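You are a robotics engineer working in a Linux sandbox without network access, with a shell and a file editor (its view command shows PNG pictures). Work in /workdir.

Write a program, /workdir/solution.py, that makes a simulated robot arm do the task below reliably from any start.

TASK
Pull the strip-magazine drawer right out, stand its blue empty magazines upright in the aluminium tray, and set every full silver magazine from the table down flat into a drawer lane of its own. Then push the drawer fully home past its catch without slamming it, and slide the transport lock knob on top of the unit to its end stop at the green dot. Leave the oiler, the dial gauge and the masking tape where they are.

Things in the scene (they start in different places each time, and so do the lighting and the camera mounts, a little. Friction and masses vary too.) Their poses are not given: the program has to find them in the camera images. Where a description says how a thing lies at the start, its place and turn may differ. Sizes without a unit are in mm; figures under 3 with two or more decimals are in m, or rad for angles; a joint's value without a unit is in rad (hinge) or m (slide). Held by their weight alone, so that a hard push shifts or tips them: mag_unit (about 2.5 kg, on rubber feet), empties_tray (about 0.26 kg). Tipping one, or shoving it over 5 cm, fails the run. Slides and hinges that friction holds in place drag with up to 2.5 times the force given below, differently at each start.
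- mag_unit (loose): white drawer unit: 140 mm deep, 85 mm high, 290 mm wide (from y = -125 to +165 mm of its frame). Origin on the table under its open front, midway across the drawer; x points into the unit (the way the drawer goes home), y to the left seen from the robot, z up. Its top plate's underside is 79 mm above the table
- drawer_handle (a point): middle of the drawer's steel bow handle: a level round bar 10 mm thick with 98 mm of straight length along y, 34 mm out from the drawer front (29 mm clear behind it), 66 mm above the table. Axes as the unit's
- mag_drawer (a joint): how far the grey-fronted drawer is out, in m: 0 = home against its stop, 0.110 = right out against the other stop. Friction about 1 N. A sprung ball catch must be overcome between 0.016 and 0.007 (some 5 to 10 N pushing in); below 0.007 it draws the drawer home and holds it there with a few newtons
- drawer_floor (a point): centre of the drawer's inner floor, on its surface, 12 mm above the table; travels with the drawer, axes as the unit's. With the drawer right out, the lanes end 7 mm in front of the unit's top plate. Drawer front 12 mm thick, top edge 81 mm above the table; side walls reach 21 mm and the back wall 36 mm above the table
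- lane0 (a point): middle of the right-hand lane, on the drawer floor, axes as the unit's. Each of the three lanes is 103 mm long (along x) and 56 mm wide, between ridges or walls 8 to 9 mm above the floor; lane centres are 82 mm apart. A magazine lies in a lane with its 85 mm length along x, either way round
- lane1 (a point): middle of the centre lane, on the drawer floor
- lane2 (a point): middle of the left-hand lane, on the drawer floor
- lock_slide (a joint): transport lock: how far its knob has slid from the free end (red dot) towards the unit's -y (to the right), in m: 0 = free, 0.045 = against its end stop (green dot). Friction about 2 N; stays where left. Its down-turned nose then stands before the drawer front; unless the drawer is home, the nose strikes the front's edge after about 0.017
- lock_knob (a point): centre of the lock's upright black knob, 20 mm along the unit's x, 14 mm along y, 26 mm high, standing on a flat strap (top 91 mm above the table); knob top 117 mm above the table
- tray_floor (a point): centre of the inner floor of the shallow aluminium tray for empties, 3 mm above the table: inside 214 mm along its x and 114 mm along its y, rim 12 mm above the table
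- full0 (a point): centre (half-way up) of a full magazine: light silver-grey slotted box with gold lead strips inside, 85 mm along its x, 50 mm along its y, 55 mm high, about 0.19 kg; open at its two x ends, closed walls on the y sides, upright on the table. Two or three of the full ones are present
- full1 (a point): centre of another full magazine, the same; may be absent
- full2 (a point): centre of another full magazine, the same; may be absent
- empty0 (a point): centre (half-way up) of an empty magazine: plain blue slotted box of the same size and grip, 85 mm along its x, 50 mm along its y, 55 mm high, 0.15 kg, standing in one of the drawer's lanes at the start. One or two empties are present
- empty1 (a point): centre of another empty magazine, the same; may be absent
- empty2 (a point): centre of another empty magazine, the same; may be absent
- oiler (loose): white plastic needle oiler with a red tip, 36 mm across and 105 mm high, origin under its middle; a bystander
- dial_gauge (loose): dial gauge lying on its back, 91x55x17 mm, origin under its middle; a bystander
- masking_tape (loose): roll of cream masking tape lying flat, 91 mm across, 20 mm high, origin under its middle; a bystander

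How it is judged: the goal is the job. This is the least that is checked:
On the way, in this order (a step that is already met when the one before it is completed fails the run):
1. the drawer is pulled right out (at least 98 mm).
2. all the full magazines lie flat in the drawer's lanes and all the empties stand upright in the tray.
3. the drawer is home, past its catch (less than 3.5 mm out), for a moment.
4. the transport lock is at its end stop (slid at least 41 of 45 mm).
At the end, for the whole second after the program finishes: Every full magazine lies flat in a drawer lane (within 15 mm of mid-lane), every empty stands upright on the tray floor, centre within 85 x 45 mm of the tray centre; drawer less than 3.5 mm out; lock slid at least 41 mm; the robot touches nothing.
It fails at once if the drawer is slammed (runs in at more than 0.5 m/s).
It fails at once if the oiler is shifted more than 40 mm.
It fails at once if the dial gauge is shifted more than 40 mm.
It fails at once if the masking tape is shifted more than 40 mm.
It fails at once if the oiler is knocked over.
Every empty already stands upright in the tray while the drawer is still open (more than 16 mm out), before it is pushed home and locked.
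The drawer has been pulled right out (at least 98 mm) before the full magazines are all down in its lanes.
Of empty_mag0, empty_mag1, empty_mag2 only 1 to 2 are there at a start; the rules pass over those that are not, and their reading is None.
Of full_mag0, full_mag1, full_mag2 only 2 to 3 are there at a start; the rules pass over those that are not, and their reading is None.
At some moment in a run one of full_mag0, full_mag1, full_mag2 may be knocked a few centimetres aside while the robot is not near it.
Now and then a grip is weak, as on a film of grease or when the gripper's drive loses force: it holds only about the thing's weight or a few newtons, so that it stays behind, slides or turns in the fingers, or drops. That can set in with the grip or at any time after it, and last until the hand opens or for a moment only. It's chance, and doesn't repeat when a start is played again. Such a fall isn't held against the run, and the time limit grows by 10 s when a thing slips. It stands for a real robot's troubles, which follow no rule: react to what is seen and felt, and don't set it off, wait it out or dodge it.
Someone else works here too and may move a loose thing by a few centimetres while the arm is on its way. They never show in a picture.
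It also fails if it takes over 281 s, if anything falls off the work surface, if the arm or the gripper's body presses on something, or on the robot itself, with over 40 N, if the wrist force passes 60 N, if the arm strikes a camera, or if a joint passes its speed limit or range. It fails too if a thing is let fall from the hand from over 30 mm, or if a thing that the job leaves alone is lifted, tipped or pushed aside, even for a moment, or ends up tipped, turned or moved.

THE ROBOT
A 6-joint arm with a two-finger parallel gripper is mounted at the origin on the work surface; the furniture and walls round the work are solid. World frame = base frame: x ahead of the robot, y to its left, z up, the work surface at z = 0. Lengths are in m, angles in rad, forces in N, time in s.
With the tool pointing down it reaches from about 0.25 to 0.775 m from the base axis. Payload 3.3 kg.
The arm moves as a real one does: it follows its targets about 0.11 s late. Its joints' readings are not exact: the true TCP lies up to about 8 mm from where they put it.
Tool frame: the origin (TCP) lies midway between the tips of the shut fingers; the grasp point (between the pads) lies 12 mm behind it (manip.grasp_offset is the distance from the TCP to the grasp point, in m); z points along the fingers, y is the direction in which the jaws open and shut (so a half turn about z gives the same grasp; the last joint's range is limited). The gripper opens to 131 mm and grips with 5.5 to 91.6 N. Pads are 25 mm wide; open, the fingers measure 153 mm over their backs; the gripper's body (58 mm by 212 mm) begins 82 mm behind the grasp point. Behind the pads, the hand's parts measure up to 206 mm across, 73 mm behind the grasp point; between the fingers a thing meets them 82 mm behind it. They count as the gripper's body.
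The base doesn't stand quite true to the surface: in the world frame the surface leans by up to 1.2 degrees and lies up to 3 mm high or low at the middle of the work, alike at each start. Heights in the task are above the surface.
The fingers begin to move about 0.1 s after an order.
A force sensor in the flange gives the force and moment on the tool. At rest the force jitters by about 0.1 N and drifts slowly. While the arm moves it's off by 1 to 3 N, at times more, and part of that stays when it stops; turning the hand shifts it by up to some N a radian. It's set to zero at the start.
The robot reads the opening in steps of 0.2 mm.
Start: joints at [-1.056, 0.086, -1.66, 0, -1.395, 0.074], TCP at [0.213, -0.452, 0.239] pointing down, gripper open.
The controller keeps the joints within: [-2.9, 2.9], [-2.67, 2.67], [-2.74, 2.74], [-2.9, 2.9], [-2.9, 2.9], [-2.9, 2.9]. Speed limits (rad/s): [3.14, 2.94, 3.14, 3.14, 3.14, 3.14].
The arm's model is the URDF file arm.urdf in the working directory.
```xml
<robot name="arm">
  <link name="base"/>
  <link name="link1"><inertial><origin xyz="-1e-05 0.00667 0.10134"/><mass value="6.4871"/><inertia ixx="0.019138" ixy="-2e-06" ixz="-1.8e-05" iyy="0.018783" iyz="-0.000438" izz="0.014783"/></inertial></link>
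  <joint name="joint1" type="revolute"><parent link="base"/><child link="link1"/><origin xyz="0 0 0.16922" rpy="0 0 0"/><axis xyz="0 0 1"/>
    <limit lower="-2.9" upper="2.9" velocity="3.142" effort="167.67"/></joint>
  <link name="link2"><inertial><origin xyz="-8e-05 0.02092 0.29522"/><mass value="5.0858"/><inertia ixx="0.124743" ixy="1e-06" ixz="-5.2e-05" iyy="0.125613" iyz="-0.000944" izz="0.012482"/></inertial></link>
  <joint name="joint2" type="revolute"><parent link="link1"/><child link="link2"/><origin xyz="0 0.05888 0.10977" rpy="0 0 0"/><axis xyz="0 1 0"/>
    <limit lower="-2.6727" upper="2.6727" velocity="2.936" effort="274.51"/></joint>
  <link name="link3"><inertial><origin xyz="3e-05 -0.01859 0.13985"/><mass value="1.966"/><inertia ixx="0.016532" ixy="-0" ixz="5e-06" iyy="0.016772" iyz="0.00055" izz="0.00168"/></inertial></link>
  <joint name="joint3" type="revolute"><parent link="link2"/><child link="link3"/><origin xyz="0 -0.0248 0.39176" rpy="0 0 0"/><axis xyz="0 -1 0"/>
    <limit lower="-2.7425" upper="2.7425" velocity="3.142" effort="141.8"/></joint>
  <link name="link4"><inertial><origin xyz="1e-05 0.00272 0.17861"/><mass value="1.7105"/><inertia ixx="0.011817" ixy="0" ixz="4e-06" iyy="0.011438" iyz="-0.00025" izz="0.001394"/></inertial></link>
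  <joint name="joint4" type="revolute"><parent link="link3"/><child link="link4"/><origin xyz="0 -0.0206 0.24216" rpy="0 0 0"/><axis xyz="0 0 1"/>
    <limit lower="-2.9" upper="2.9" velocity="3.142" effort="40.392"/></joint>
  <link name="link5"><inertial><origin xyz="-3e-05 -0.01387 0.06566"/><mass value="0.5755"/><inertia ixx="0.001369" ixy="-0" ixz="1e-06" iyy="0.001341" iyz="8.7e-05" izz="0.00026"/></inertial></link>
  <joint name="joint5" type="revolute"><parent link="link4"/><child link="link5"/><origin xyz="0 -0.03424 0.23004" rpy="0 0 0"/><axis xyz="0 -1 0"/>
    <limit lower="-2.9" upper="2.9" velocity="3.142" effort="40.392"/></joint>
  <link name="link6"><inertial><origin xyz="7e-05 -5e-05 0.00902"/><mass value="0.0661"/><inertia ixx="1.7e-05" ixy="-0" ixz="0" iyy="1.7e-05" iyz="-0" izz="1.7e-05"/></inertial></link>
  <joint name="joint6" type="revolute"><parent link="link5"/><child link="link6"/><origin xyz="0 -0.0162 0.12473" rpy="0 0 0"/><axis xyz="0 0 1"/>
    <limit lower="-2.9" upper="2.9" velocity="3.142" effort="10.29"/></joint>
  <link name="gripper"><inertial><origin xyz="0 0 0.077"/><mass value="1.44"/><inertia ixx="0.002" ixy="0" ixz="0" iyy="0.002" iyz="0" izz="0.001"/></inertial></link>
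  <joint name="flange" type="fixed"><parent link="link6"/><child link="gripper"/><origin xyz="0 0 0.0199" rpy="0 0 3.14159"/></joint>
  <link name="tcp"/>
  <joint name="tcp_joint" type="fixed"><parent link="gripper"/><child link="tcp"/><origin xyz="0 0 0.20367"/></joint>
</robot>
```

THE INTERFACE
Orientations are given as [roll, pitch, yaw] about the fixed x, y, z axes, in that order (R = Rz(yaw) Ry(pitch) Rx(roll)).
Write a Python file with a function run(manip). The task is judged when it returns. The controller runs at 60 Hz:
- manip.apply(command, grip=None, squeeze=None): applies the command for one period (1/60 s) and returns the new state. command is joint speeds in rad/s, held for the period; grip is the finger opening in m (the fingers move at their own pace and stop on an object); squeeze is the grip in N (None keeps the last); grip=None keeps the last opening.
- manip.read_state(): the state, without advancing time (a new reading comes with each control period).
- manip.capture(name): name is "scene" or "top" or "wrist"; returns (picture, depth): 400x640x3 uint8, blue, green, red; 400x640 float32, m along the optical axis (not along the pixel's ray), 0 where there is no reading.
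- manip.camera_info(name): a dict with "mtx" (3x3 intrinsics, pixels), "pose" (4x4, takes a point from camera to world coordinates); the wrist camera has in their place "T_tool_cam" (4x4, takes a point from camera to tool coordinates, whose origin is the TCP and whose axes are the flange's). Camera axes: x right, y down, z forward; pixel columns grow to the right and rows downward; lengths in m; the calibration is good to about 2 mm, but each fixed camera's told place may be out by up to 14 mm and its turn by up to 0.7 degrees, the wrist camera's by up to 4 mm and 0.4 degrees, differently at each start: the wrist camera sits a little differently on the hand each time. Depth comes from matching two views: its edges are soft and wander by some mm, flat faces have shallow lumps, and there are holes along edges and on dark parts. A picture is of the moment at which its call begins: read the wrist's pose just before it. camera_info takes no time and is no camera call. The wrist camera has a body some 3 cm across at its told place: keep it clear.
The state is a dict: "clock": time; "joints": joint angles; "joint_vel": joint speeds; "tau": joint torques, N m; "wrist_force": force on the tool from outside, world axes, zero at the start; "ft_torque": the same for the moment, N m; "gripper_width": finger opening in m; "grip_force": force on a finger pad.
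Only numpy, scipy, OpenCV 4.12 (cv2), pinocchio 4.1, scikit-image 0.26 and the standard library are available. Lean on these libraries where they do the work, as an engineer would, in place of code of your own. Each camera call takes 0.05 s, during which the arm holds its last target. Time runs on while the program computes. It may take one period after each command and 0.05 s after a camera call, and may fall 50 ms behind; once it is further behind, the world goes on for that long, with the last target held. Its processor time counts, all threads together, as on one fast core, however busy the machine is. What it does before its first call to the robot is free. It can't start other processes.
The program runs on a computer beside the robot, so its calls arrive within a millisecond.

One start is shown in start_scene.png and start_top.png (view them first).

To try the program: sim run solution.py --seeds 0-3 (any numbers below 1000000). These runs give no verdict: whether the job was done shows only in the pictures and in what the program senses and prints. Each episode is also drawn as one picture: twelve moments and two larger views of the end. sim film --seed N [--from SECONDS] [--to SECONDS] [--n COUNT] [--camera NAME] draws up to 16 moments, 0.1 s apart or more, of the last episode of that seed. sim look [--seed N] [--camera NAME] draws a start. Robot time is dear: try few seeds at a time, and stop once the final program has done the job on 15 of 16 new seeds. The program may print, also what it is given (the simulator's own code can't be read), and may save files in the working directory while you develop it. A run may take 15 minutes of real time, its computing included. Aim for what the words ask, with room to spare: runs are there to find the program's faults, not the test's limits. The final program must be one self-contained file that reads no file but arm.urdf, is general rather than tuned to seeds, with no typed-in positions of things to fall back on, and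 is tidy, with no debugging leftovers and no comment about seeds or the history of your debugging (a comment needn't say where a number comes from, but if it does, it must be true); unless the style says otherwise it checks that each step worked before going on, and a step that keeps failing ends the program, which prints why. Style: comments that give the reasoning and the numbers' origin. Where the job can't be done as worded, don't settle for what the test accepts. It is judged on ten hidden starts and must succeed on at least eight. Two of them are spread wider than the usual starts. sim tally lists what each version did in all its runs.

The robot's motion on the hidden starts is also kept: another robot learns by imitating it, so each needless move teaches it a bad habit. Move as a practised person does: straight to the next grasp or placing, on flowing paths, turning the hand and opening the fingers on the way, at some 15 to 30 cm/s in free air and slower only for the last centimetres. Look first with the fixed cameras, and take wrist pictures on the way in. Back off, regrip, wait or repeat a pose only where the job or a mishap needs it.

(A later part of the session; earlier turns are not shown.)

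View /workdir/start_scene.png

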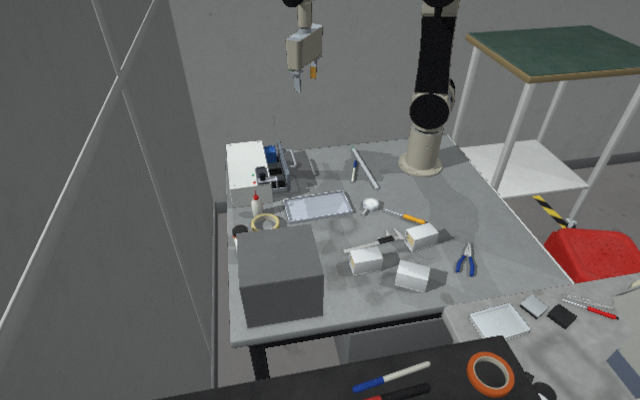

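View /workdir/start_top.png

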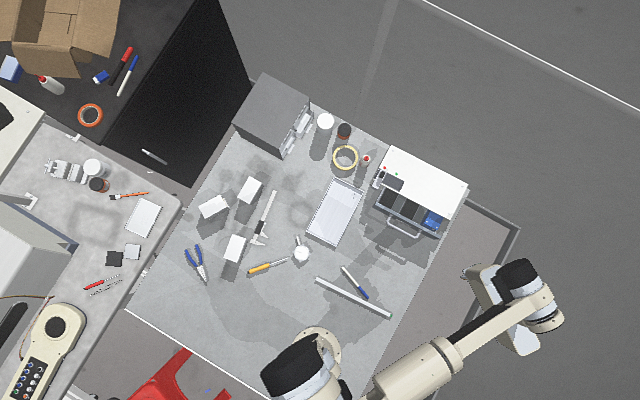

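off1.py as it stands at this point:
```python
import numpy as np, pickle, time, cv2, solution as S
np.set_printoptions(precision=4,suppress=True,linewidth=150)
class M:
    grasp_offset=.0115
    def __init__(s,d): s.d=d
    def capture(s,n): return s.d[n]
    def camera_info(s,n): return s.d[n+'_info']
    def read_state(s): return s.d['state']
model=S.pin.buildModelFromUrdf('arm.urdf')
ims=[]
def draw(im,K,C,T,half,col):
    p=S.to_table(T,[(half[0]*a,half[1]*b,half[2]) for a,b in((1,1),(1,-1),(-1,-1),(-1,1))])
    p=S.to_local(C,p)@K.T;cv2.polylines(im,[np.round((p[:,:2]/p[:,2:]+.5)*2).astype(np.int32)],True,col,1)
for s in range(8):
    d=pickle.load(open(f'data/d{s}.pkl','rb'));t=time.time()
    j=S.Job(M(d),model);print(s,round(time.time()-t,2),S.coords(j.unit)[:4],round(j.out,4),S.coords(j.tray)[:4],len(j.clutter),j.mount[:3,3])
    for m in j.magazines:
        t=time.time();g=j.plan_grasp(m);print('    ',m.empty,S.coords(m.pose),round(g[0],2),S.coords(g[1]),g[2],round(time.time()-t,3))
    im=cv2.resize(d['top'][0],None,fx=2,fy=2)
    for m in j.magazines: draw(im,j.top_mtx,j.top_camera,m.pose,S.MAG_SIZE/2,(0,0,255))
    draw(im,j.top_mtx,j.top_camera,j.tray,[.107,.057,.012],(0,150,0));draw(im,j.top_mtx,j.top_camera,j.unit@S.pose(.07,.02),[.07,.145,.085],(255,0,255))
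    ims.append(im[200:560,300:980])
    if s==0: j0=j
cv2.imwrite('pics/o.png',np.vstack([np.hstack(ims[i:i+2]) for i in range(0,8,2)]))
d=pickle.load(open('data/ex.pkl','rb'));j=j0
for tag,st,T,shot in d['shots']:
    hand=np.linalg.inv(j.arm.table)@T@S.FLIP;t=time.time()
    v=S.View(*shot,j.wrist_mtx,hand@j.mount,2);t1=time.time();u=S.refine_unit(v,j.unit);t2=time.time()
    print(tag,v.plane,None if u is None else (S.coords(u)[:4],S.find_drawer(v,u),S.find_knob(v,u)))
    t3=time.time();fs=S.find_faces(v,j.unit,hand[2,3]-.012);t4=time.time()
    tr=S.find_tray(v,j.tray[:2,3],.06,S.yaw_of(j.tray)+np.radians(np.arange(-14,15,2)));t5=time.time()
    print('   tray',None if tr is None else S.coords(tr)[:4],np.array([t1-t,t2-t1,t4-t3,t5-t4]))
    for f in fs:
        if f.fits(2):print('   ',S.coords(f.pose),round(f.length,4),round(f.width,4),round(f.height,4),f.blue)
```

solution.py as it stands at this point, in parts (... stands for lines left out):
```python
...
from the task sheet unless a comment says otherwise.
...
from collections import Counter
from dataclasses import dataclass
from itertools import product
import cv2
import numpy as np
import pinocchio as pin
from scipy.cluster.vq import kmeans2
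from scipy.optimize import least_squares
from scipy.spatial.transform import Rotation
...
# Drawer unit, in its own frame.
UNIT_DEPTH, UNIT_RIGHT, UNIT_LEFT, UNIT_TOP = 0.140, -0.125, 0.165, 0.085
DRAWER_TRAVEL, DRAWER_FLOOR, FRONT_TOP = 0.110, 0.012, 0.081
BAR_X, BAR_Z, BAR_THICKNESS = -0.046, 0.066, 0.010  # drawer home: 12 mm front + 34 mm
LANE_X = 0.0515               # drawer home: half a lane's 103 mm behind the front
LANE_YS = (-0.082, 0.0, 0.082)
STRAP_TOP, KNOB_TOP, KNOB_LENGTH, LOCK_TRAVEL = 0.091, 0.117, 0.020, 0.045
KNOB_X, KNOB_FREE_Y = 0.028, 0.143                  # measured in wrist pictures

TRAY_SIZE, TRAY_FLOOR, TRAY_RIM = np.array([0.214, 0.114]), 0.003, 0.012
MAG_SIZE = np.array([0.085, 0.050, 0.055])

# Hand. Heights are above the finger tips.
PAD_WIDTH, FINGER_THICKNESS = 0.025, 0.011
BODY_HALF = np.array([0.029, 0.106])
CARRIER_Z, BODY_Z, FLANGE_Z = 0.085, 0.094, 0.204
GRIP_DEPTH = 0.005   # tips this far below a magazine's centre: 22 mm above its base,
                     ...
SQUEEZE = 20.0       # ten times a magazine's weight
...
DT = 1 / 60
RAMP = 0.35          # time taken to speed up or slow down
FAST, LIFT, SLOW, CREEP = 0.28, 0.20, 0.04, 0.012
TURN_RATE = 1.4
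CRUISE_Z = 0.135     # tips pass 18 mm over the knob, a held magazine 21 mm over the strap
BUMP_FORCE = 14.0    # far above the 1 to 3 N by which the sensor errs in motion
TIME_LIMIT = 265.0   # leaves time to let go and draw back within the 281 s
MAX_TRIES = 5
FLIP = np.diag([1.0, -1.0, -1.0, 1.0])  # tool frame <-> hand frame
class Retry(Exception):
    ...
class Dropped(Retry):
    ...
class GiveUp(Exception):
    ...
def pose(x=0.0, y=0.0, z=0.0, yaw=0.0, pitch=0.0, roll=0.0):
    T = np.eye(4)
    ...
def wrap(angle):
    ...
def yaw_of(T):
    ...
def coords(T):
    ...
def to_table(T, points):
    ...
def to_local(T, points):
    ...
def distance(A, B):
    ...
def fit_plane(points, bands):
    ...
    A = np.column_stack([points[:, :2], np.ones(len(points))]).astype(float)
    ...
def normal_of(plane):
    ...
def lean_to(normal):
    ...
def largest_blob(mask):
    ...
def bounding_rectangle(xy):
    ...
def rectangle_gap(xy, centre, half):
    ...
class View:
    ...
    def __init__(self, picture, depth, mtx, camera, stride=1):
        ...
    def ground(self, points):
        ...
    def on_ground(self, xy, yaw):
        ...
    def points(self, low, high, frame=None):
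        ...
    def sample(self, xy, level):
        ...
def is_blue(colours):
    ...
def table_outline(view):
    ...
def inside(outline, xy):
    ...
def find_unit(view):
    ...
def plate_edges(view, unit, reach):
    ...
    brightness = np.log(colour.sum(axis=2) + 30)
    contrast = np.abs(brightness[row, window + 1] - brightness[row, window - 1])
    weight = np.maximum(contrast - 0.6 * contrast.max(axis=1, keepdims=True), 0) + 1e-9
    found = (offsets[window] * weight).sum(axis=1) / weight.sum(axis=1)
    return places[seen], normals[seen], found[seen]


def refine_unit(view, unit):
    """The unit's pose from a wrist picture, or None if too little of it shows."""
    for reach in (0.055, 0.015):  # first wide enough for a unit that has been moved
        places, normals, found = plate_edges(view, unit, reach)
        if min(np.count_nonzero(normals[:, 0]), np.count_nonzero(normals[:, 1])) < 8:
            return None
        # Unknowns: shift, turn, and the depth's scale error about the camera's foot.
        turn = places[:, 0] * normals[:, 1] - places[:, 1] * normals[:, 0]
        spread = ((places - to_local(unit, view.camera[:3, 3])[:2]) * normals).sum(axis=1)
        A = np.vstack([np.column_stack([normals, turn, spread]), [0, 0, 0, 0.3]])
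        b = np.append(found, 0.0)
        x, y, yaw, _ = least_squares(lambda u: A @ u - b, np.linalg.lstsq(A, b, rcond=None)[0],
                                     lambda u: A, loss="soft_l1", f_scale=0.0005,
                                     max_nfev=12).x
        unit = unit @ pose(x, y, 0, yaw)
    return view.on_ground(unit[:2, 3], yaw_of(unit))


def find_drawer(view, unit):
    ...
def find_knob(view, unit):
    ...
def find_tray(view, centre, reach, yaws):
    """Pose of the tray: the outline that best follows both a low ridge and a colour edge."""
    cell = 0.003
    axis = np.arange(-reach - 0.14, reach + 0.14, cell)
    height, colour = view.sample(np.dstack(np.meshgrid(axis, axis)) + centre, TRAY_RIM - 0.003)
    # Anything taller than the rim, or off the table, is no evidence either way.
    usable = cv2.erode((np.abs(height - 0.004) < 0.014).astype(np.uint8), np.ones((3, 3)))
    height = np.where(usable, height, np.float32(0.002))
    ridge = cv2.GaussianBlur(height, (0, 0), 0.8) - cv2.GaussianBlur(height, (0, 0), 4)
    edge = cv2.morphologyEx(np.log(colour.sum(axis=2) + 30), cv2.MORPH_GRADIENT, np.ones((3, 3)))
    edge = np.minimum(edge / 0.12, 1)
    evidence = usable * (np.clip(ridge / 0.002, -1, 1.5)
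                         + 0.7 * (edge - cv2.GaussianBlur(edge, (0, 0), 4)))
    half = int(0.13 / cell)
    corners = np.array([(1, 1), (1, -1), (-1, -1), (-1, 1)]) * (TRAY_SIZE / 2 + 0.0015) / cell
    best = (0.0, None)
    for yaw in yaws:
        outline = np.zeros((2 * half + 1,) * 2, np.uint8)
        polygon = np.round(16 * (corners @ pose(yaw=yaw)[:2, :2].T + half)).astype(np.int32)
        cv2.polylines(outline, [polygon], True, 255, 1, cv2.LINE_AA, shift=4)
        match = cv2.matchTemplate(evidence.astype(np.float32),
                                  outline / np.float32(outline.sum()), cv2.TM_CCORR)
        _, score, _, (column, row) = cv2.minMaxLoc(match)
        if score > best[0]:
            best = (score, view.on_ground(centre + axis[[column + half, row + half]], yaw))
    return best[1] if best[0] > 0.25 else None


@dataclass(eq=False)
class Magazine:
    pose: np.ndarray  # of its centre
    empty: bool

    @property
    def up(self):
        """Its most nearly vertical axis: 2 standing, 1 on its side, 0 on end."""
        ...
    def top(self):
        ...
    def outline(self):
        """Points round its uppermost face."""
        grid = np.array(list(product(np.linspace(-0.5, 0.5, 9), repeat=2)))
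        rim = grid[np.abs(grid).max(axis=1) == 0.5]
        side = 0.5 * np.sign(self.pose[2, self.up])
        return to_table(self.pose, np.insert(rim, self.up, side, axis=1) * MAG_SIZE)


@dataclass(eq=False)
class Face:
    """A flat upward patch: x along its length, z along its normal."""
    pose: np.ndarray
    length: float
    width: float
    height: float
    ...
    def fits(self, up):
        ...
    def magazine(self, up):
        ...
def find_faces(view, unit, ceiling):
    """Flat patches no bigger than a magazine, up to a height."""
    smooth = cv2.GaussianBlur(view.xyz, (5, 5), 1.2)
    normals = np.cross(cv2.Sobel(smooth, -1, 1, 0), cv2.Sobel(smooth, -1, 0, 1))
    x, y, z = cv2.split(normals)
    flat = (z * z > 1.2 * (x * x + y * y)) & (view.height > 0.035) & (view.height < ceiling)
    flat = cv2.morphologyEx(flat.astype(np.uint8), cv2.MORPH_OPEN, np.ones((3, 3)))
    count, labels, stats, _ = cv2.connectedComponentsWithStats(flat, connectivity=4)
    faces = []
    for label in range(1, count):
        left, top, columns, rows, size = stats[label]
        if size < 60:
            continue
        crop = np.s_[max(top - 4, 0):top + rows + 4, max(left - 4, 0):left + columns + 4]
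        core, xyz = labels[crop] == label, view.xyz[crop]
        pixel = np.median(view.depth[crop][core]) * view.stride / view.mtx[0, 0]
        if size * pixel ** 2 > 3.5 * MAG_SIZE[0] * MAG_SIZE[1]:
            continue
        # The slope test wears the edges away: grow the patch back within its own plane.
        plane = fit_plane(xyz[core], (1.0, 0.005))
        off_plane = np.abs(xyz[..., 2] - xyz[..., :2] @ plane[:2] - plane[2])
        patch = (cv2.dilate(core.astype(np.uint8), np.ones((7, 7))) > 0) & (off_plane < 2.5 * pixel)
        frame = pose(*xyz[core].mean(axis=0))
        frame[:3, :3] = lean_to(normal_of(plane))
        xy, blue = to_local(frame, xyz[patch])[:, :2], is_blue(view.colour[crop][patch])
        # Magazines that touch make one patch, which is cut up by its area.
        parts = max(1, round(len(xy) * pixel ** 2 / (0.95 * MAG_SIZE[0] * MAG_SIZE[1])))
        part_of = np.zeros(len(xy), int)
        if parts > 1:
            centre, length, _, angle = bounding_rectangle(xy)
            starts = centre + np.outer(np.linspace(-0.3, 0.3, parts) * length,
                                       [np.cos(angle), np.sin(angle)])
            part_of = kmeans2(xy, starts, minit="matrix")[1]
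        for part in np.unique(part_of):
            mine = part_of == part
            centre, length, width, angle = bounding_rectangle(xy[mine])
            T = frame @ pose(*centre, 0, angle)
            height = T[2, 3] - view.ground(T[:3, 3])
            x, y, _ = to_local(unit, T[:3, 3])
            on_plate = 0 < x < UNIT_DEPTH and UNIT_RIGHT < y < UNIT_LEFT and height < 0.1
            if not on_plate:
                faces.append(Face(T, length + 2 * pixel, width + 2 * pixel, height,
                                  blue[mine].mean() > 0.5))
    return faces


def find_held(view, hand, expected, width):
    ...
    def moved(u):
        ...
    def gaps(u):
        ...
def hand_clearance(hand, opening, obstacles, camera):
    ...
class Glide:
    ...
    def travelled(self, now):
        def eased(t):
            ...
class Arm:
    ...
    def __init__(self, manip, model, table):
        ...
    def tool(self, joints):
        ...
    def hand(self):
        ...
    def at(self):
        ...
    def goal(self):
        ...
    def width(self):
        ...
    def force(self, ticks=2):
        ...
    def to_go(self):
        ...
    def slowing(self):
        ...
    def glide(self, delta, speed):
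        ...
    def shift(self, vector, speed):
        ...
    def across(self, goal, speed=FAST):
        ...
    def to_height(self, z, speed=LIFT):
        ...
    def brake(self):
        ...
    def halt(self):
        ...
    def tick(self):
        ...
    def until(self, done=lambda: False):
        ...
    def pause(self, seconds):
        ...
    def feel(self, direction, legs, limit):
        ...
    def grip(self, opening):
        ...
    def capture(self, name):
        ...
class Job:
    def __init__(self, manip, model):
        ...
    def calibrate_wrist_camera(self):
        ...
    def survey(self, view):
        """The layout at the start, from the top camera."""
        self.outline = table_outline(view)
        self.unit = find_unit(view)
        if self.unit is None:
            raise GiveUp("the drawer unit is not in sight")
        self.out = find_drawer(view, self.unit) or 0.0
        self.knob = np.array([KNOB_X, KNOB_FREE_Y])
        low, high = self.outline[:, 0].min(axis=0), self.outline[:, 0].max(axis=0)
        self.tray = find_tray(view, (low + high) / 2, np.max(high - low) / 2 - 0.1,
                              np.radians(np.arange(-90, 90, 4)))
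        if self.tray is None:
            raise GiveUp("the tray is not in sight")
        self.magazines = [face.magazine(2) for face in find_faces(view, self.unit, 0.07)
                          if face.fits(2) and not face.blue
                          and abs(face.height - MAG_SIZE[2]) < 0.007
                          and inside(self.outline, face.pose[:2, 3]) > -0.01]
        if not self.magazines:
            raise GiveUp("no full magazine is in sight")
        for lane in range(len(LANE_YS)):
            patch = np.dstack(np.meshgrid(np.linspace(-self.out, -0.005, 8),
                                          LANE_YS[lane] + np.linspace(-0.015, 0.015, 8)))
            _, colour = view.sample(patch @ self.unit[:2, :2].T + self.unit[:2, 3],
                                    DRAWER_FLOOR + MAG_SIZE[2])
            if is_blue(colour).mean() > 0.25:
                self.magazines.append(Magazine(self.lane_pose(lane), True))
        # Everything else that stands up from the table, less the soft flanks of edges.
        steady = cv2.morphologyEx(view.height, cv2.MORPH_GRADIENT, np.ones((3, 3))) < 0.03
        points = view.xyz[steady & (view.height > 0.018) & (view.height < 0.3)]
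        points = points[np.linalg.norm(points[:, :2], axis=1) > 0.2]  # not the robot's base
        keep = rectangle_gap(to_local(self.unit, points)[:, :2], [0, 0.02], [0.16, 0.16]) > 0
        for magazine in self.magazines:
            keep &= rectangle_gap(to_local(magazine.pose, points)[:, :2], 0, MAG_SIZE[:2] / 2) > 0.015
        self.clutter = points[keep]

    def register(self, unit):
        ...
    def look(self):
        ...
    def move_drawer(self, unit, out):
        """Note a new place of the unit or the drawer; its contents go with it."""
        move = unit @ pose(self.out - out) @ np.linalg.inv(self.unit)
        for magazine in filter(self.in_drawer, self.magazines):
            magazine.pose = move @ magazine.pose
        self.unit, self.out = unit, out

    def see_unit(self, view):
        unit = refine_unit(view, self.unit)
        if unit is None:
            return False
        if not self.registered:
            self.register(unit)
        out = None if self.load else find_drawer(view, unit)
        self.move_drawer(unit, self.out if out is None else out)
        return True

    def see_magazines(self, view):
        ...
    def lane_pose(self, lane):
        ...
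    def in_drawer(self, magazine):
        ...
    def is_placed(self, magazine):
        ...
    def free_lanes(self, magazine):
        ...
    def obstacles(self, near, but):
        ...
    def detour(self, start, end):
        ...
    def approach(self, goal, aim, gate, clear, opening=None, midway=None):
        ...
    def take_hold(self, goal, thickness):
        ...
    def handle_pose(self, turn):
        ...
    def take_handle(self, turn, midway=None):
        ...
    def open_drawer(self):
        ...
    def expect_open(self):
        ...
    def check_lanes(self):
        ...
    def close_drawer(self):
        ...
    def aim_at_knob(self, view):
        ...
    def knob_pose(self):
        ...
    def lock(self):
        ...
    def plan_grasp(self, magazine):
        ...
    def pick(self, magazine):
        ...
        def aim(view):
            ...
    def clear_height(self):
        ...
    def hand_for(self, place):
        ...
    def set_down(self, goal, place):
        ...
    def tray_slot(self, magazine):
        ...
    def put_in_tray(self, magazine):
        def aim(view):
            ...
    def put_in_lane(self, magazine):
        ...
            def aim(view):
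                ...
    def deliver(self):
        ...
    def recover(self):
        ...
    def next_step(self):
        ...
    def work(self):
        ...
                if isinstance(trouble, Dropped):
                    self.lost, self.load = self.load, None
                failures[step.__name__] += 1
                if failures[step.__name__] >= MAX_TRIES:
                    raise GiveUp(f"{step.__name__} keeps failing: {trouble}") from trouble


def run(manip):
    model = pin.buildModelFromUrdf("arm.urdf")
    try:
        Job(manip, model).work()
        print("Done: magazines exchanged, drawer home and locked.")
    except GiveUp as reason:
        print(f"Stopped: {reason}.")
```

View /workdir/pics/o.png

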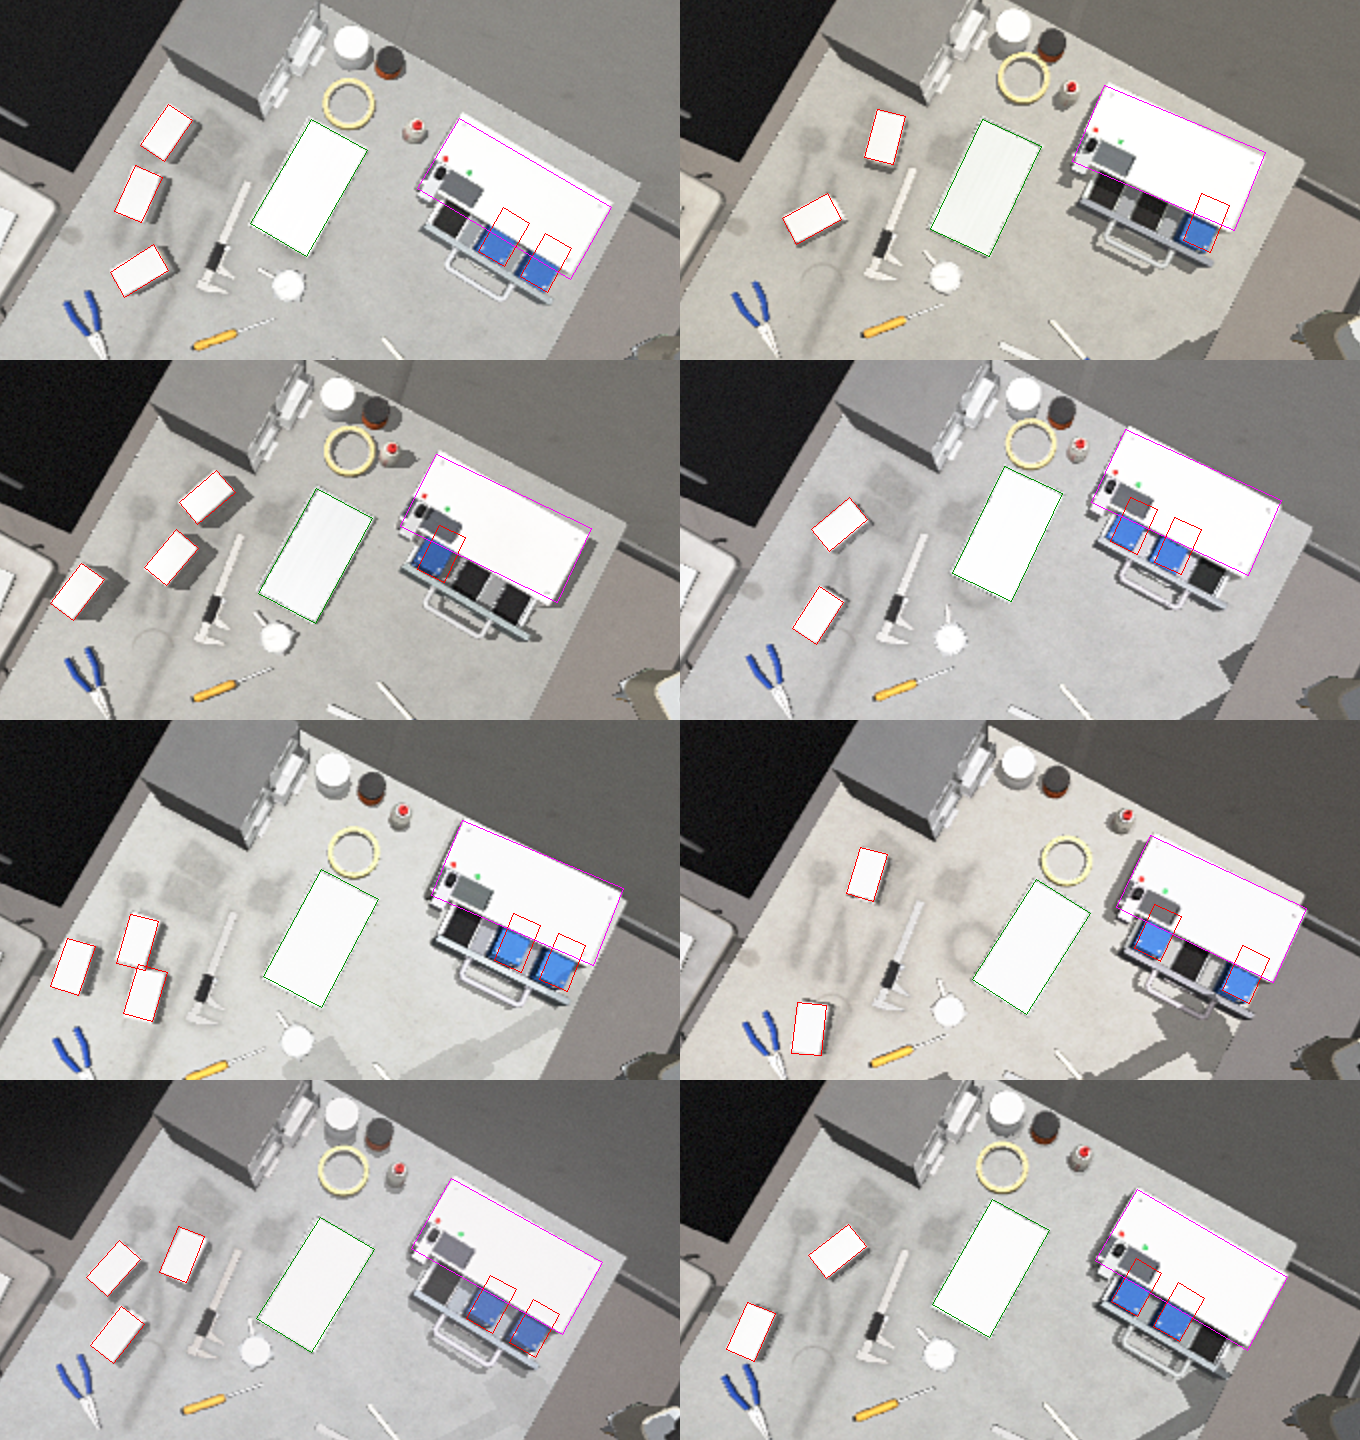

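```bash
cd /workdir; cat > ed.py <<'E'
def edit(*pairs):
    s=open('solution.py').read()
    for a,b in zip(pairs[::2],pairs[1::2]):
        if isinstance(a,tuple):
            i=s.index(a[0]);k=s.index(a[1],i);s=s[:i]+b+s[k:]
        else:
            assert s.count(a)==1,(s.count(a),a);s=s.replace(a,b)
    open('solution.py','w').write(s)
E
cat > e1.py <<'E'
from ed import edit
edit(("    half = int(0.13 / cell)","@dataclass(eq=False)\nclass Magazine"),'''    # Turned to a yaw, the outline's sum is the difference of two box sums.
    evidence, middle = evidence.astype(np.float32), (len(axis) - 1) / 2
    inner = tuple(2 * (TRAY_SIZE / 2 / cell).astype(int) + [1, -1])
    outer = (inner[0] + 4, inner[1] + 4)
    best_score, best = TRAY_MIN_SCORE * (np.prod(outer) - np.prod(inner)), None
    for yaw in yaws:
        turn = cv2.getRotationMatrix2D((middle, middle), np.degrees(yaw), 1)
        turned = cv2.warpAffine(evidence, turn, evidence.shape)
        match = (cv2.boxFilter(turned, -1, outer, normalize=False, borderType=cv2.BORDER_CONSTANT)
                 - cv2.boxFilter(turned, -1, inner, normalize=False, borderType=cv2.BORDER_CONSTANT))
        _, score, _, place = cv2.minMaxLoc(match)
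        if score > best_score:
            offset = axis[0] + cell * (cv2.invertAffineTransform(turn) @ [*place, 1])
            best_score, best = score, view.on_ground(centre + offset, yaw)
    print("DBG tray", best_score / (np.prod(outer) - np.prod(inner)))
    return best


''',
"MAG_SIZE = np","TRAY_MIN_SCORE = 0.25\nMAG_SIZE = np",
"0.028, 0.143","0.026, 0.143",
"length + 2 * pixel, width + 2 * pixel, height,\n                                  blue","length, width, height, blue",
'''def refine_unit(view, unit):
    """The unit's pose from a wrist picture, or None if too little of it shows."""''',
'''def refine_unit(view, unit, sideways):
    """The unit's pose from a wrist picture, or None if too little of it shows. Unless its
    `sideways` place matters, the front edge alone will do."""''',
"if min(np.count_nonzero(normals[:, 0]), np.count_nonzero(normals[:, 1])) < 8:",
"ends, sides = np.count_nonzero(normals, axis=0)\n        if ends < 12 or (sideways and sides < 8):",
"""        A = np.vstack([np.column_stack([normals, turn, spread]), [0, 0, 0, 0.3]])
        b = np.append(found, 0.0)""",
"""        A = np.vstack([np.column_stack([normals, turn, spread]), np.diag([0, 0.1, 0, 0.3])])
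        b = np.append(found, np.zeros(4))""",
"def see_unit(self, view):\n        unit = refine_unit(view, self.unit)","def see_unit(self, view):\n        unit = refine_unit(view, self.unit, sideways=bool(self.load) or not self.registered)",
"self.magazines = [face.magazine(2) for face in find_faces(view, self.unit, 0.07)\n",
"self.magazines = [Magazine(pose(*face.pose[:2, 3], MAG_SIZE[2] / 2, yaw_of(face.pose)), False)\n                          for face in find_faces(view, self.unit, 0.07)\n",
"""        points = points[np.linalg.norm(points[:, :2], axis=1) > 0.2]  # not the robot's base
""","""        reach = np.linalg.norm(points[:, :2], axis=1)
        on_bench = rectangle_gap(points[:, :2], (low + high) / 2, (high - low) / 2) < 0
        points = points[(reach > 0.2) & (reach < 0.9) & on_bench][::2]  # not the robot's base
""")
E
python3 e1.py; sed -i 's/S.refine_unit(v,j.unit)/S.refine_unit(v,j.unit,False)/' off1.py; python3 off1.py | grep -v '^    '
cat > mkdev.py <<'E'
import sys
s=open('solution.py').read()
s+='''

_run=run
def run(manip):
    import pickle,time,traceback,sys,os
    log=[];shots=[];ev=[]
    class P:
        grasp_offset=manip.grasp_offset
        def apply(s,c,grip=None,squeeze=None):
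            if HOOK: grip,squeeze=HOOK(JOB[0],grip,squeeze)
            st=manip.apply(c,grip=grip,squeeze=squeeze);log.append((st,JOB[0].arm.at,JOB[0].arm.hand() ));return st
        def read_state(s): return manip.read_state()
        def camera_info(s,n): return manip.camera_info(n)
        def capture(s,n):
            st=manip.read_state();r=manip.capture(n);shots.append((n,st,r));return r
    JOB=[None]
    oi=Job.__init__
    def ni(s,*a): JOB[0]=s;oi(s,*a)
    Job.__init__=ni
    def f4(T): return np.round(coords(T)*1000,1).tolist()
    def wrapm(cls,name,post=None):
        o=getattr(cls,name)
        def w(s,*a,**k):
            t=manip.read_state()['clock'];r=o(s,*a,**k)
            ev.append(f"{t:6.2f}-{manip.read_state()['clock']:6.2f} {name} "+(str(post(s,r,*a)) if post else ''));return r
        w.__name__=name;setattr(cls,name,w)
    for n in ('open_drawer','close_drawer','lock','pick','deliver','recover'): wrapm(Job,n,lambda s,r,*a:'=======')
    wrapm(Job,'see_unit',lambda s,r,*a:(r,f4(s.unit)[:4],round(s.out*1000,1)))
    wrapm(Job,'see_magazines',lambda s,r,*a:[(m.empty,f4(m.pose)) for m in r])
    wrapm(Job,'look',lambda s,r,*a:(len(shots)-1,f4(s.arm.hand())[:4],f4(s.held) if s.load else ''))
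    wrapm(Job,'aim_at_knob',lambda s,r,*a:s.knob)
    wrapm(Job,'set_down',lambda s,r,g,p,*a:(r,np.round((coords(s.arm.hand())-g)*1000,1).tolist()))
    wrapm(Arm,'feel',lambda s,r,*a:(r,f4(s.hand())[:4]))
    wrapm(Arm,'grip',lambda s,r,*a:round(r*1000,1))
    try: _run(P())
    except Exception: traceback.print_exc(file=sys.stdout)
    j=JOB[0];n=f'data/r{time.time_ns()//10**8%10**7}'
    end={k:manip.capture(k) for k in ('top','scene')}
    open(n+'.txt','w').write('\\n'.join(ev)+'\\n')
    pickle.dump(dict(log=log,shots=shots,end=end,info={k:manip.camera_info(k) for k in ('top','scene','wrist')},table=j.arm.table,mount=j.mount),open(n+'.pkl','wb'))
    print(n)
HOOK=None
'''
if len(sys.argv)>1: s+=open(sys.argv[1]).read()
open('dev.py','w').write(s)
E
python3 mkdev.py; time sim run dev.py --seeds 0-0; cat data/r*.txt
```

```text
DBG tray 0.8247033527919224
0 0.41 [ 0.454  -0.2765  0.0003 -0.5488] 0.0444 [ 0.5518  0.0464  0.0001 -0.5236] 2739 [0.0712 0.0134 0.185 ]
DBG tray 1.0466479573931013
1 0.2 [ 0.4784 -0.2606  0.0001 -0.4253] 0.0563 [ 0.5145  0.0362 -0.     -0.4538] 3359 [0.071  0.0097 0.185 ]
DBG tray 0.8343394143240792
2 0.43 [ 0.4824 -0.2697  0.0001 -0.4897] 0.0592 [ 0.5242  0.0228  0.     -0.5236] 2675 [0.0722 0.013  0.185 ]
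DBG tray 0.7565508569989886
3 0.31 [ 0.5254 -0.2813  0.0001 -0.4512] 0.0529 [ 0.5575  0.0091 -0.0004 -0.4538] 2677 [0.0691 0.0125 0.185 ]
DBG tray 0.9078256743294852
4 0.32 [ 0.4835 -0.3315  0.0001 -0.4482] 0.064 [ 0.4981  0.0015  0.0001 -0.5236] 2750 [0.0683 0.0123 0.185 ]
DBG tray 0.8671729224068778
5 0.26 [ 0.4506 -0.3349  0.0003 -0.4762] 0.0556 [ 0.4689 -0.0467  0.0002 -0.5934] 2874 [0.0662 0.0134 0.185 ]
DBG tray 0.8270868573869977
6 0.34 [ 0.4715 -0.2801  0.0007 -0.5002] 0.063 [ 0.4956  0.025  -0.0001 -0.5236] 2764 [0.0692 0.0135 0.185 ]
DBG tray 0.918757438659668
7 0.3 [ 0.4335 -0.3124 -0.     -0.546 ] 0.0521 [ 0.5161  0.0025 -0.0001 -0.5236] 2846 [0.0694 0.0115 0.185 ]
u0 [0.005  0.0108 0.007 ] (array([ 0.4631, -0.2791,  0.0063, -0.5293]), np.float64(0.04798313485695453), array([0.0256, 0.1426]))
DBG tray 0.6460507937840053
   tray [ 0.5412  0.0492  0.0102 -0.4538] [0.0033 0.0145 0.0063 0.0102]
m0 [0.0046 0.0106 0.0072] (array([ 0.4629, -0.2794,  0.0063, -0.5295]), np.float64(0.048169402296672936), array([0.0262, 0.1429]))
DBG tray 0.5672857420785087
   tray [ 0.5413  0.0495  0.0102 -0.4887] [0.0033 0.0135 0.0082 0.011 ]
u1 [0.0039 0.0073 0.0068] (array([ 0.4626, -0.2801,  0.0065, -0.529 ]), np.float64(0.047404778548665066), array([0.0261, 0.1419]))
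DBG tray 0.3630708285740444
   tray [ 0.5413  0.0495  0.0092 -0.4887] [0.0028 0.0122 0.0112 0.0103]
h- [ 0.0115 -0.0033  0.0007] (array([ 0.4619, -0.2795,  0.007 , -0.5221]), np.float64(0.047259061277460324), None)
DBG tray 0.25
   tray None [0.0033 0.0127 0.0084 0.0098]
h+ [-0.0008 -0.0019  0.0058] (array([ 0.4603, -0.2804,  0.006 , -0.5317]), np.float64(0.04850998429844461), None)
DBG tray 0.25
   tray None [0.0034 0.0119 0.0071 0.0102]
k [-0.0016 -0.0013  0.0067] (array([ 0.462 , -0.2819,  0.0064, -0.5304]), np.float64(0.050121323479586005), array([0.0257, 0.1448]))
DBG tray 0.3737928867340088
   tray [ 0.4228 -0.0237  0.0061 -0.5236] [0.0033 0.0116 0.0145 0.0101]
m1 [0.0036 0.0073 0.0048] None
DBG tray 1.1509883063180106
   tray [ 0.5426  0.0455  0.0071 -0.4887] [0.0033 0.0063 0.0145 0.0104]
t [0.0025 0.0048 0.0037] None
DBG tray 1.0912433351789201
   tray [ 0.5439  0.0479  0.0052 -0.4538] [0.0035 0.0063 0.0094 0.0106]
m2 [0.0062 0.001  0.0009] None
DBG tray 1.1550788879394531
   tray [ 0.5466  0.0465  0.0043 -0.4538] [0.0033 0.006  0.0053 0.011 ]
f [ 0.0043 -0.0033  0.0016] None
DBG tray 0.9024955204554966
   tray [ 0.5506  0.0479  0.0038 -0.4538] [0.0039 0.0063 0.0082 0.0104]
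f2 [ 0.0042 -0.007   0.0026] None
DBG tray 0.43524047306605745
   tray [ 0.5519  0.0439  0.0046 -0.4887] [0.0032 0.0061 0.0088 0.0098]
seed 0: ran (21.02 s, 0.26 s of it while the program computed)
  peaks (forces smoothed over 0.04 s; joint_speed as a share of its limit): {'wrist_N': 10.67, 'joint_speed': 0.57}
  printed:
    DBG tray 0.8835748944963727
    DBG tray 0.551377500806536
    DBG tray 0.49295473098754883
    18.1 s: the goal is not in the wrist camera's sight
    18.5 s: the goal is not in the wrist camera's sight
    18.8 s: the goal is not in the wrist camera's sight
    19.1 s: the goal is not in the wrist camera's sight
    19.5 s: the goal is not in the wrist camera's sight
    Stopped: deliver keeps failing: the goal is not in the wrist camera's sight.
    data/r2266787
seed 0 drawn, picture: /workdir/pics/film_10_0.png
1 run
  1.44-  1.54 look (3, [333.1, -262.0, 234.6, -1933.3], '')
  1.54-  1.54 see_unit (True, [463.4, -278.1, 7.4, -526.5], np.float64(47.6))
  2.23-  2.33 look (4, [383.8, -231.2, 155.0, -2097.0], '')
  2.33-  2.33 see_unit (True, [462.9, -278.5, 6.9, -529.4], np.float64(47.6))
  3.08-  3.36 grip 9.4
  3.36-  4.86 feel (True, [327.8, -201.5, 60.8, -2104.6])
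  4.86-  5.12 grip 28.4
  0.31-  5.12 open_drawer =======
  6.47-  6.58 look (5, [389.9, -236.7, 136.6, -950.2], '')
  6.58-  6.58 see_unit (True, [460.5, -280.9, 6.6, -516.3], np.float64(105.4))
  6.58-  6.58 see_magazines [(True, [405.5, -247.0, 45.5, -3670.4, 11.7, -4.4]), (True, [363.9, -318.2, 45.1, -3653.2, 9.7, -5.6])]
  6.96-  7.06 look (6, [408.0, -249.3, 125.0, -531.8], '')
  7.06-  7.06 see_unit (True, [461.7, -281.1, 5.9, -521.4], np.float64(108.9))
  7.06-  7.06 see_magazines [(True, [404.3, -248.6, 45.5, -3667.3, 12.9, -3.1]), (True, [368.6, -322.1, 45.2, -3677.1, 5.4, -7.9])]
  7.84-  8.14 grip 49.9
  5.12-  8.14 pick =======
  9.78-  9.88 look (7, [558.7, -38.4, 137.2, -528.4], [-1.6, 0.0, 5.2, 0.0, 16.4, 0.0])
  9.88-  9.88 see_magazines []
 10.26- 10.36 look (8, [592.9, 21.9, 125.8, -456.7], [-1.5, 0.0, 5.2, 0.0, 17.1, 0.0])
 10.36- 10.36 see_magazines []
 10.78- 11.59 feel (True, [592.5, 21.1, 31.3, -488.6])
 11.59- 11.84 grip 64.5
 10.36- 11.84 set_down (True, [0.7, -0.1, 1.1, 0.3, -1.5, 0.5])
  8.14- 11.84 deliver =======
 13.14- 13.24 look (9, [629.8, 219.3, 139.2, -537.5], '')
 13.24- 13.24 see_magazines [(True, [596.8, 20.5, 34.4, 2646.7, 1.6, -3.7])]
 13.66- 13.76 look (10, [648.7, 289.9, 117.7, -549.5], '')
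 13.76- 13.76 see_magazines [(False, [631.3, 289.9, 31.5, 2588.8, 1.7, -3.0])]
 13.99- 14.09 look (11, [632.9, 288.0, 69.1, -552.7], '')
 14.09- 14.09 see_magazines [(False, [636.0, 285.8, 31.5, 2573.6, 0.7, -2.2])]
 14.21- 14.31 look (12, [631.1, 289.1, 75.7, -554.9], '')
 14.31- 14.31 see_magazines [(False, [633.2, 287.6, 31.4, 2574.0, 0.5, -3.2])]
 15.09- 15.39 grip 49.9
 11.84- 15.39 pick =======
 17.62- 17.73 look (13, [479.6, -113.2, 138.3, -529.2], [31.3, 0.0, 3.8, 0.0, 57.8, 0.0])
 17.73- 17.73 see_unit (True, [462.4, -281.7, 5.4, -525.0], np.float64(108.9))
 18.09- 18.19 look (14, [427.3, -168.0, 136.0, -531.8], [38.5, 0.0, 3.9, 0.0, 40.2, 0.0])
 18.19- 18.19 see_unit (False, [462.4, -281.7, 5.4, -525.0], np.float64(108.9))
 18.19- 18.29 look (15, [427.9, -168.0, 131.3, -530.5], [43.8, 0.0, 2.6, 0.0, 79.6, 0.0])
 18.29- 18.29 see_unit (False, [462.4, -281.7, 5.4, -525.0], np.float64(108.9))
 18.43- 18.52 look (16, [424.0, -165.4, 127.9, -526.5], [47.9, 0.0, 3.4, 0.0, 45.7, 0.0])
 18.52- 18.52 see_unit (False, [462.4, -281.7, 5.4, -525.0], np.float64(108.9))
 18.52- 18.62 look (17, [422.4, -164.5, 127.0, -525.2], [50.1, 0.0, 3.5, 0.0, 37.7, 0.0])
 18.62- 18.62 see_unit (False, [462.4, -281.7, 5.4, -525.0], np.float64(108.9))
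 18.76- 18.86 look (18, [416.0, -160.1, 127.4, -524.1], [49.2, 0.0, 4.7, 0.0, 0.8, 0.0])
 18.86- 18.86 see_unit (False, [462.4, -281.7, 5.4, -525.0], np.float64(108.9))
 18.86- 18.96 look (19, [411.3, -157.7, 126.7, -524.0], [47.8, 0.0, 5.1, 0.0, -13.9, -0.0])
 18.96- 18.96 see_unit (False, [462.4, -281.7, 5.4, -525.0], np.float64(108.9))
 19.09- 19.19 look (20, [411.3, -155.5, 129.4, -521.4], [46.3, 0.0, 5.3, 0.0, -21.1, -0.0])
 19.19- 19.19 see_unit (False, [462.4, -281.7, 5.4, -525.0], np.float64(108.9))
 19.19- 19.29 look (21, [413.9, -156.5, 128.0, -522.0], [48.1, 0.0, 5.4, 0.0, -22.8, -0.0])
 19.29- 19.29 see_unit (False, [462.4, -281.7, 5.4, -525.0], np.float64(108.9))
 19.43- 19.52 look (22, [412.6, -157.6, 129.6, -523.8], [48.8, 0.0, 5.6, 0.0, -32.1, -0.0])
 19.52- 19.52 see_unit (False, [462.4, -281.7, 5.4, -525.0], np.float64(108.9))

real	1m6.299s
user	0m0.037s
sys	0m0.151s
```

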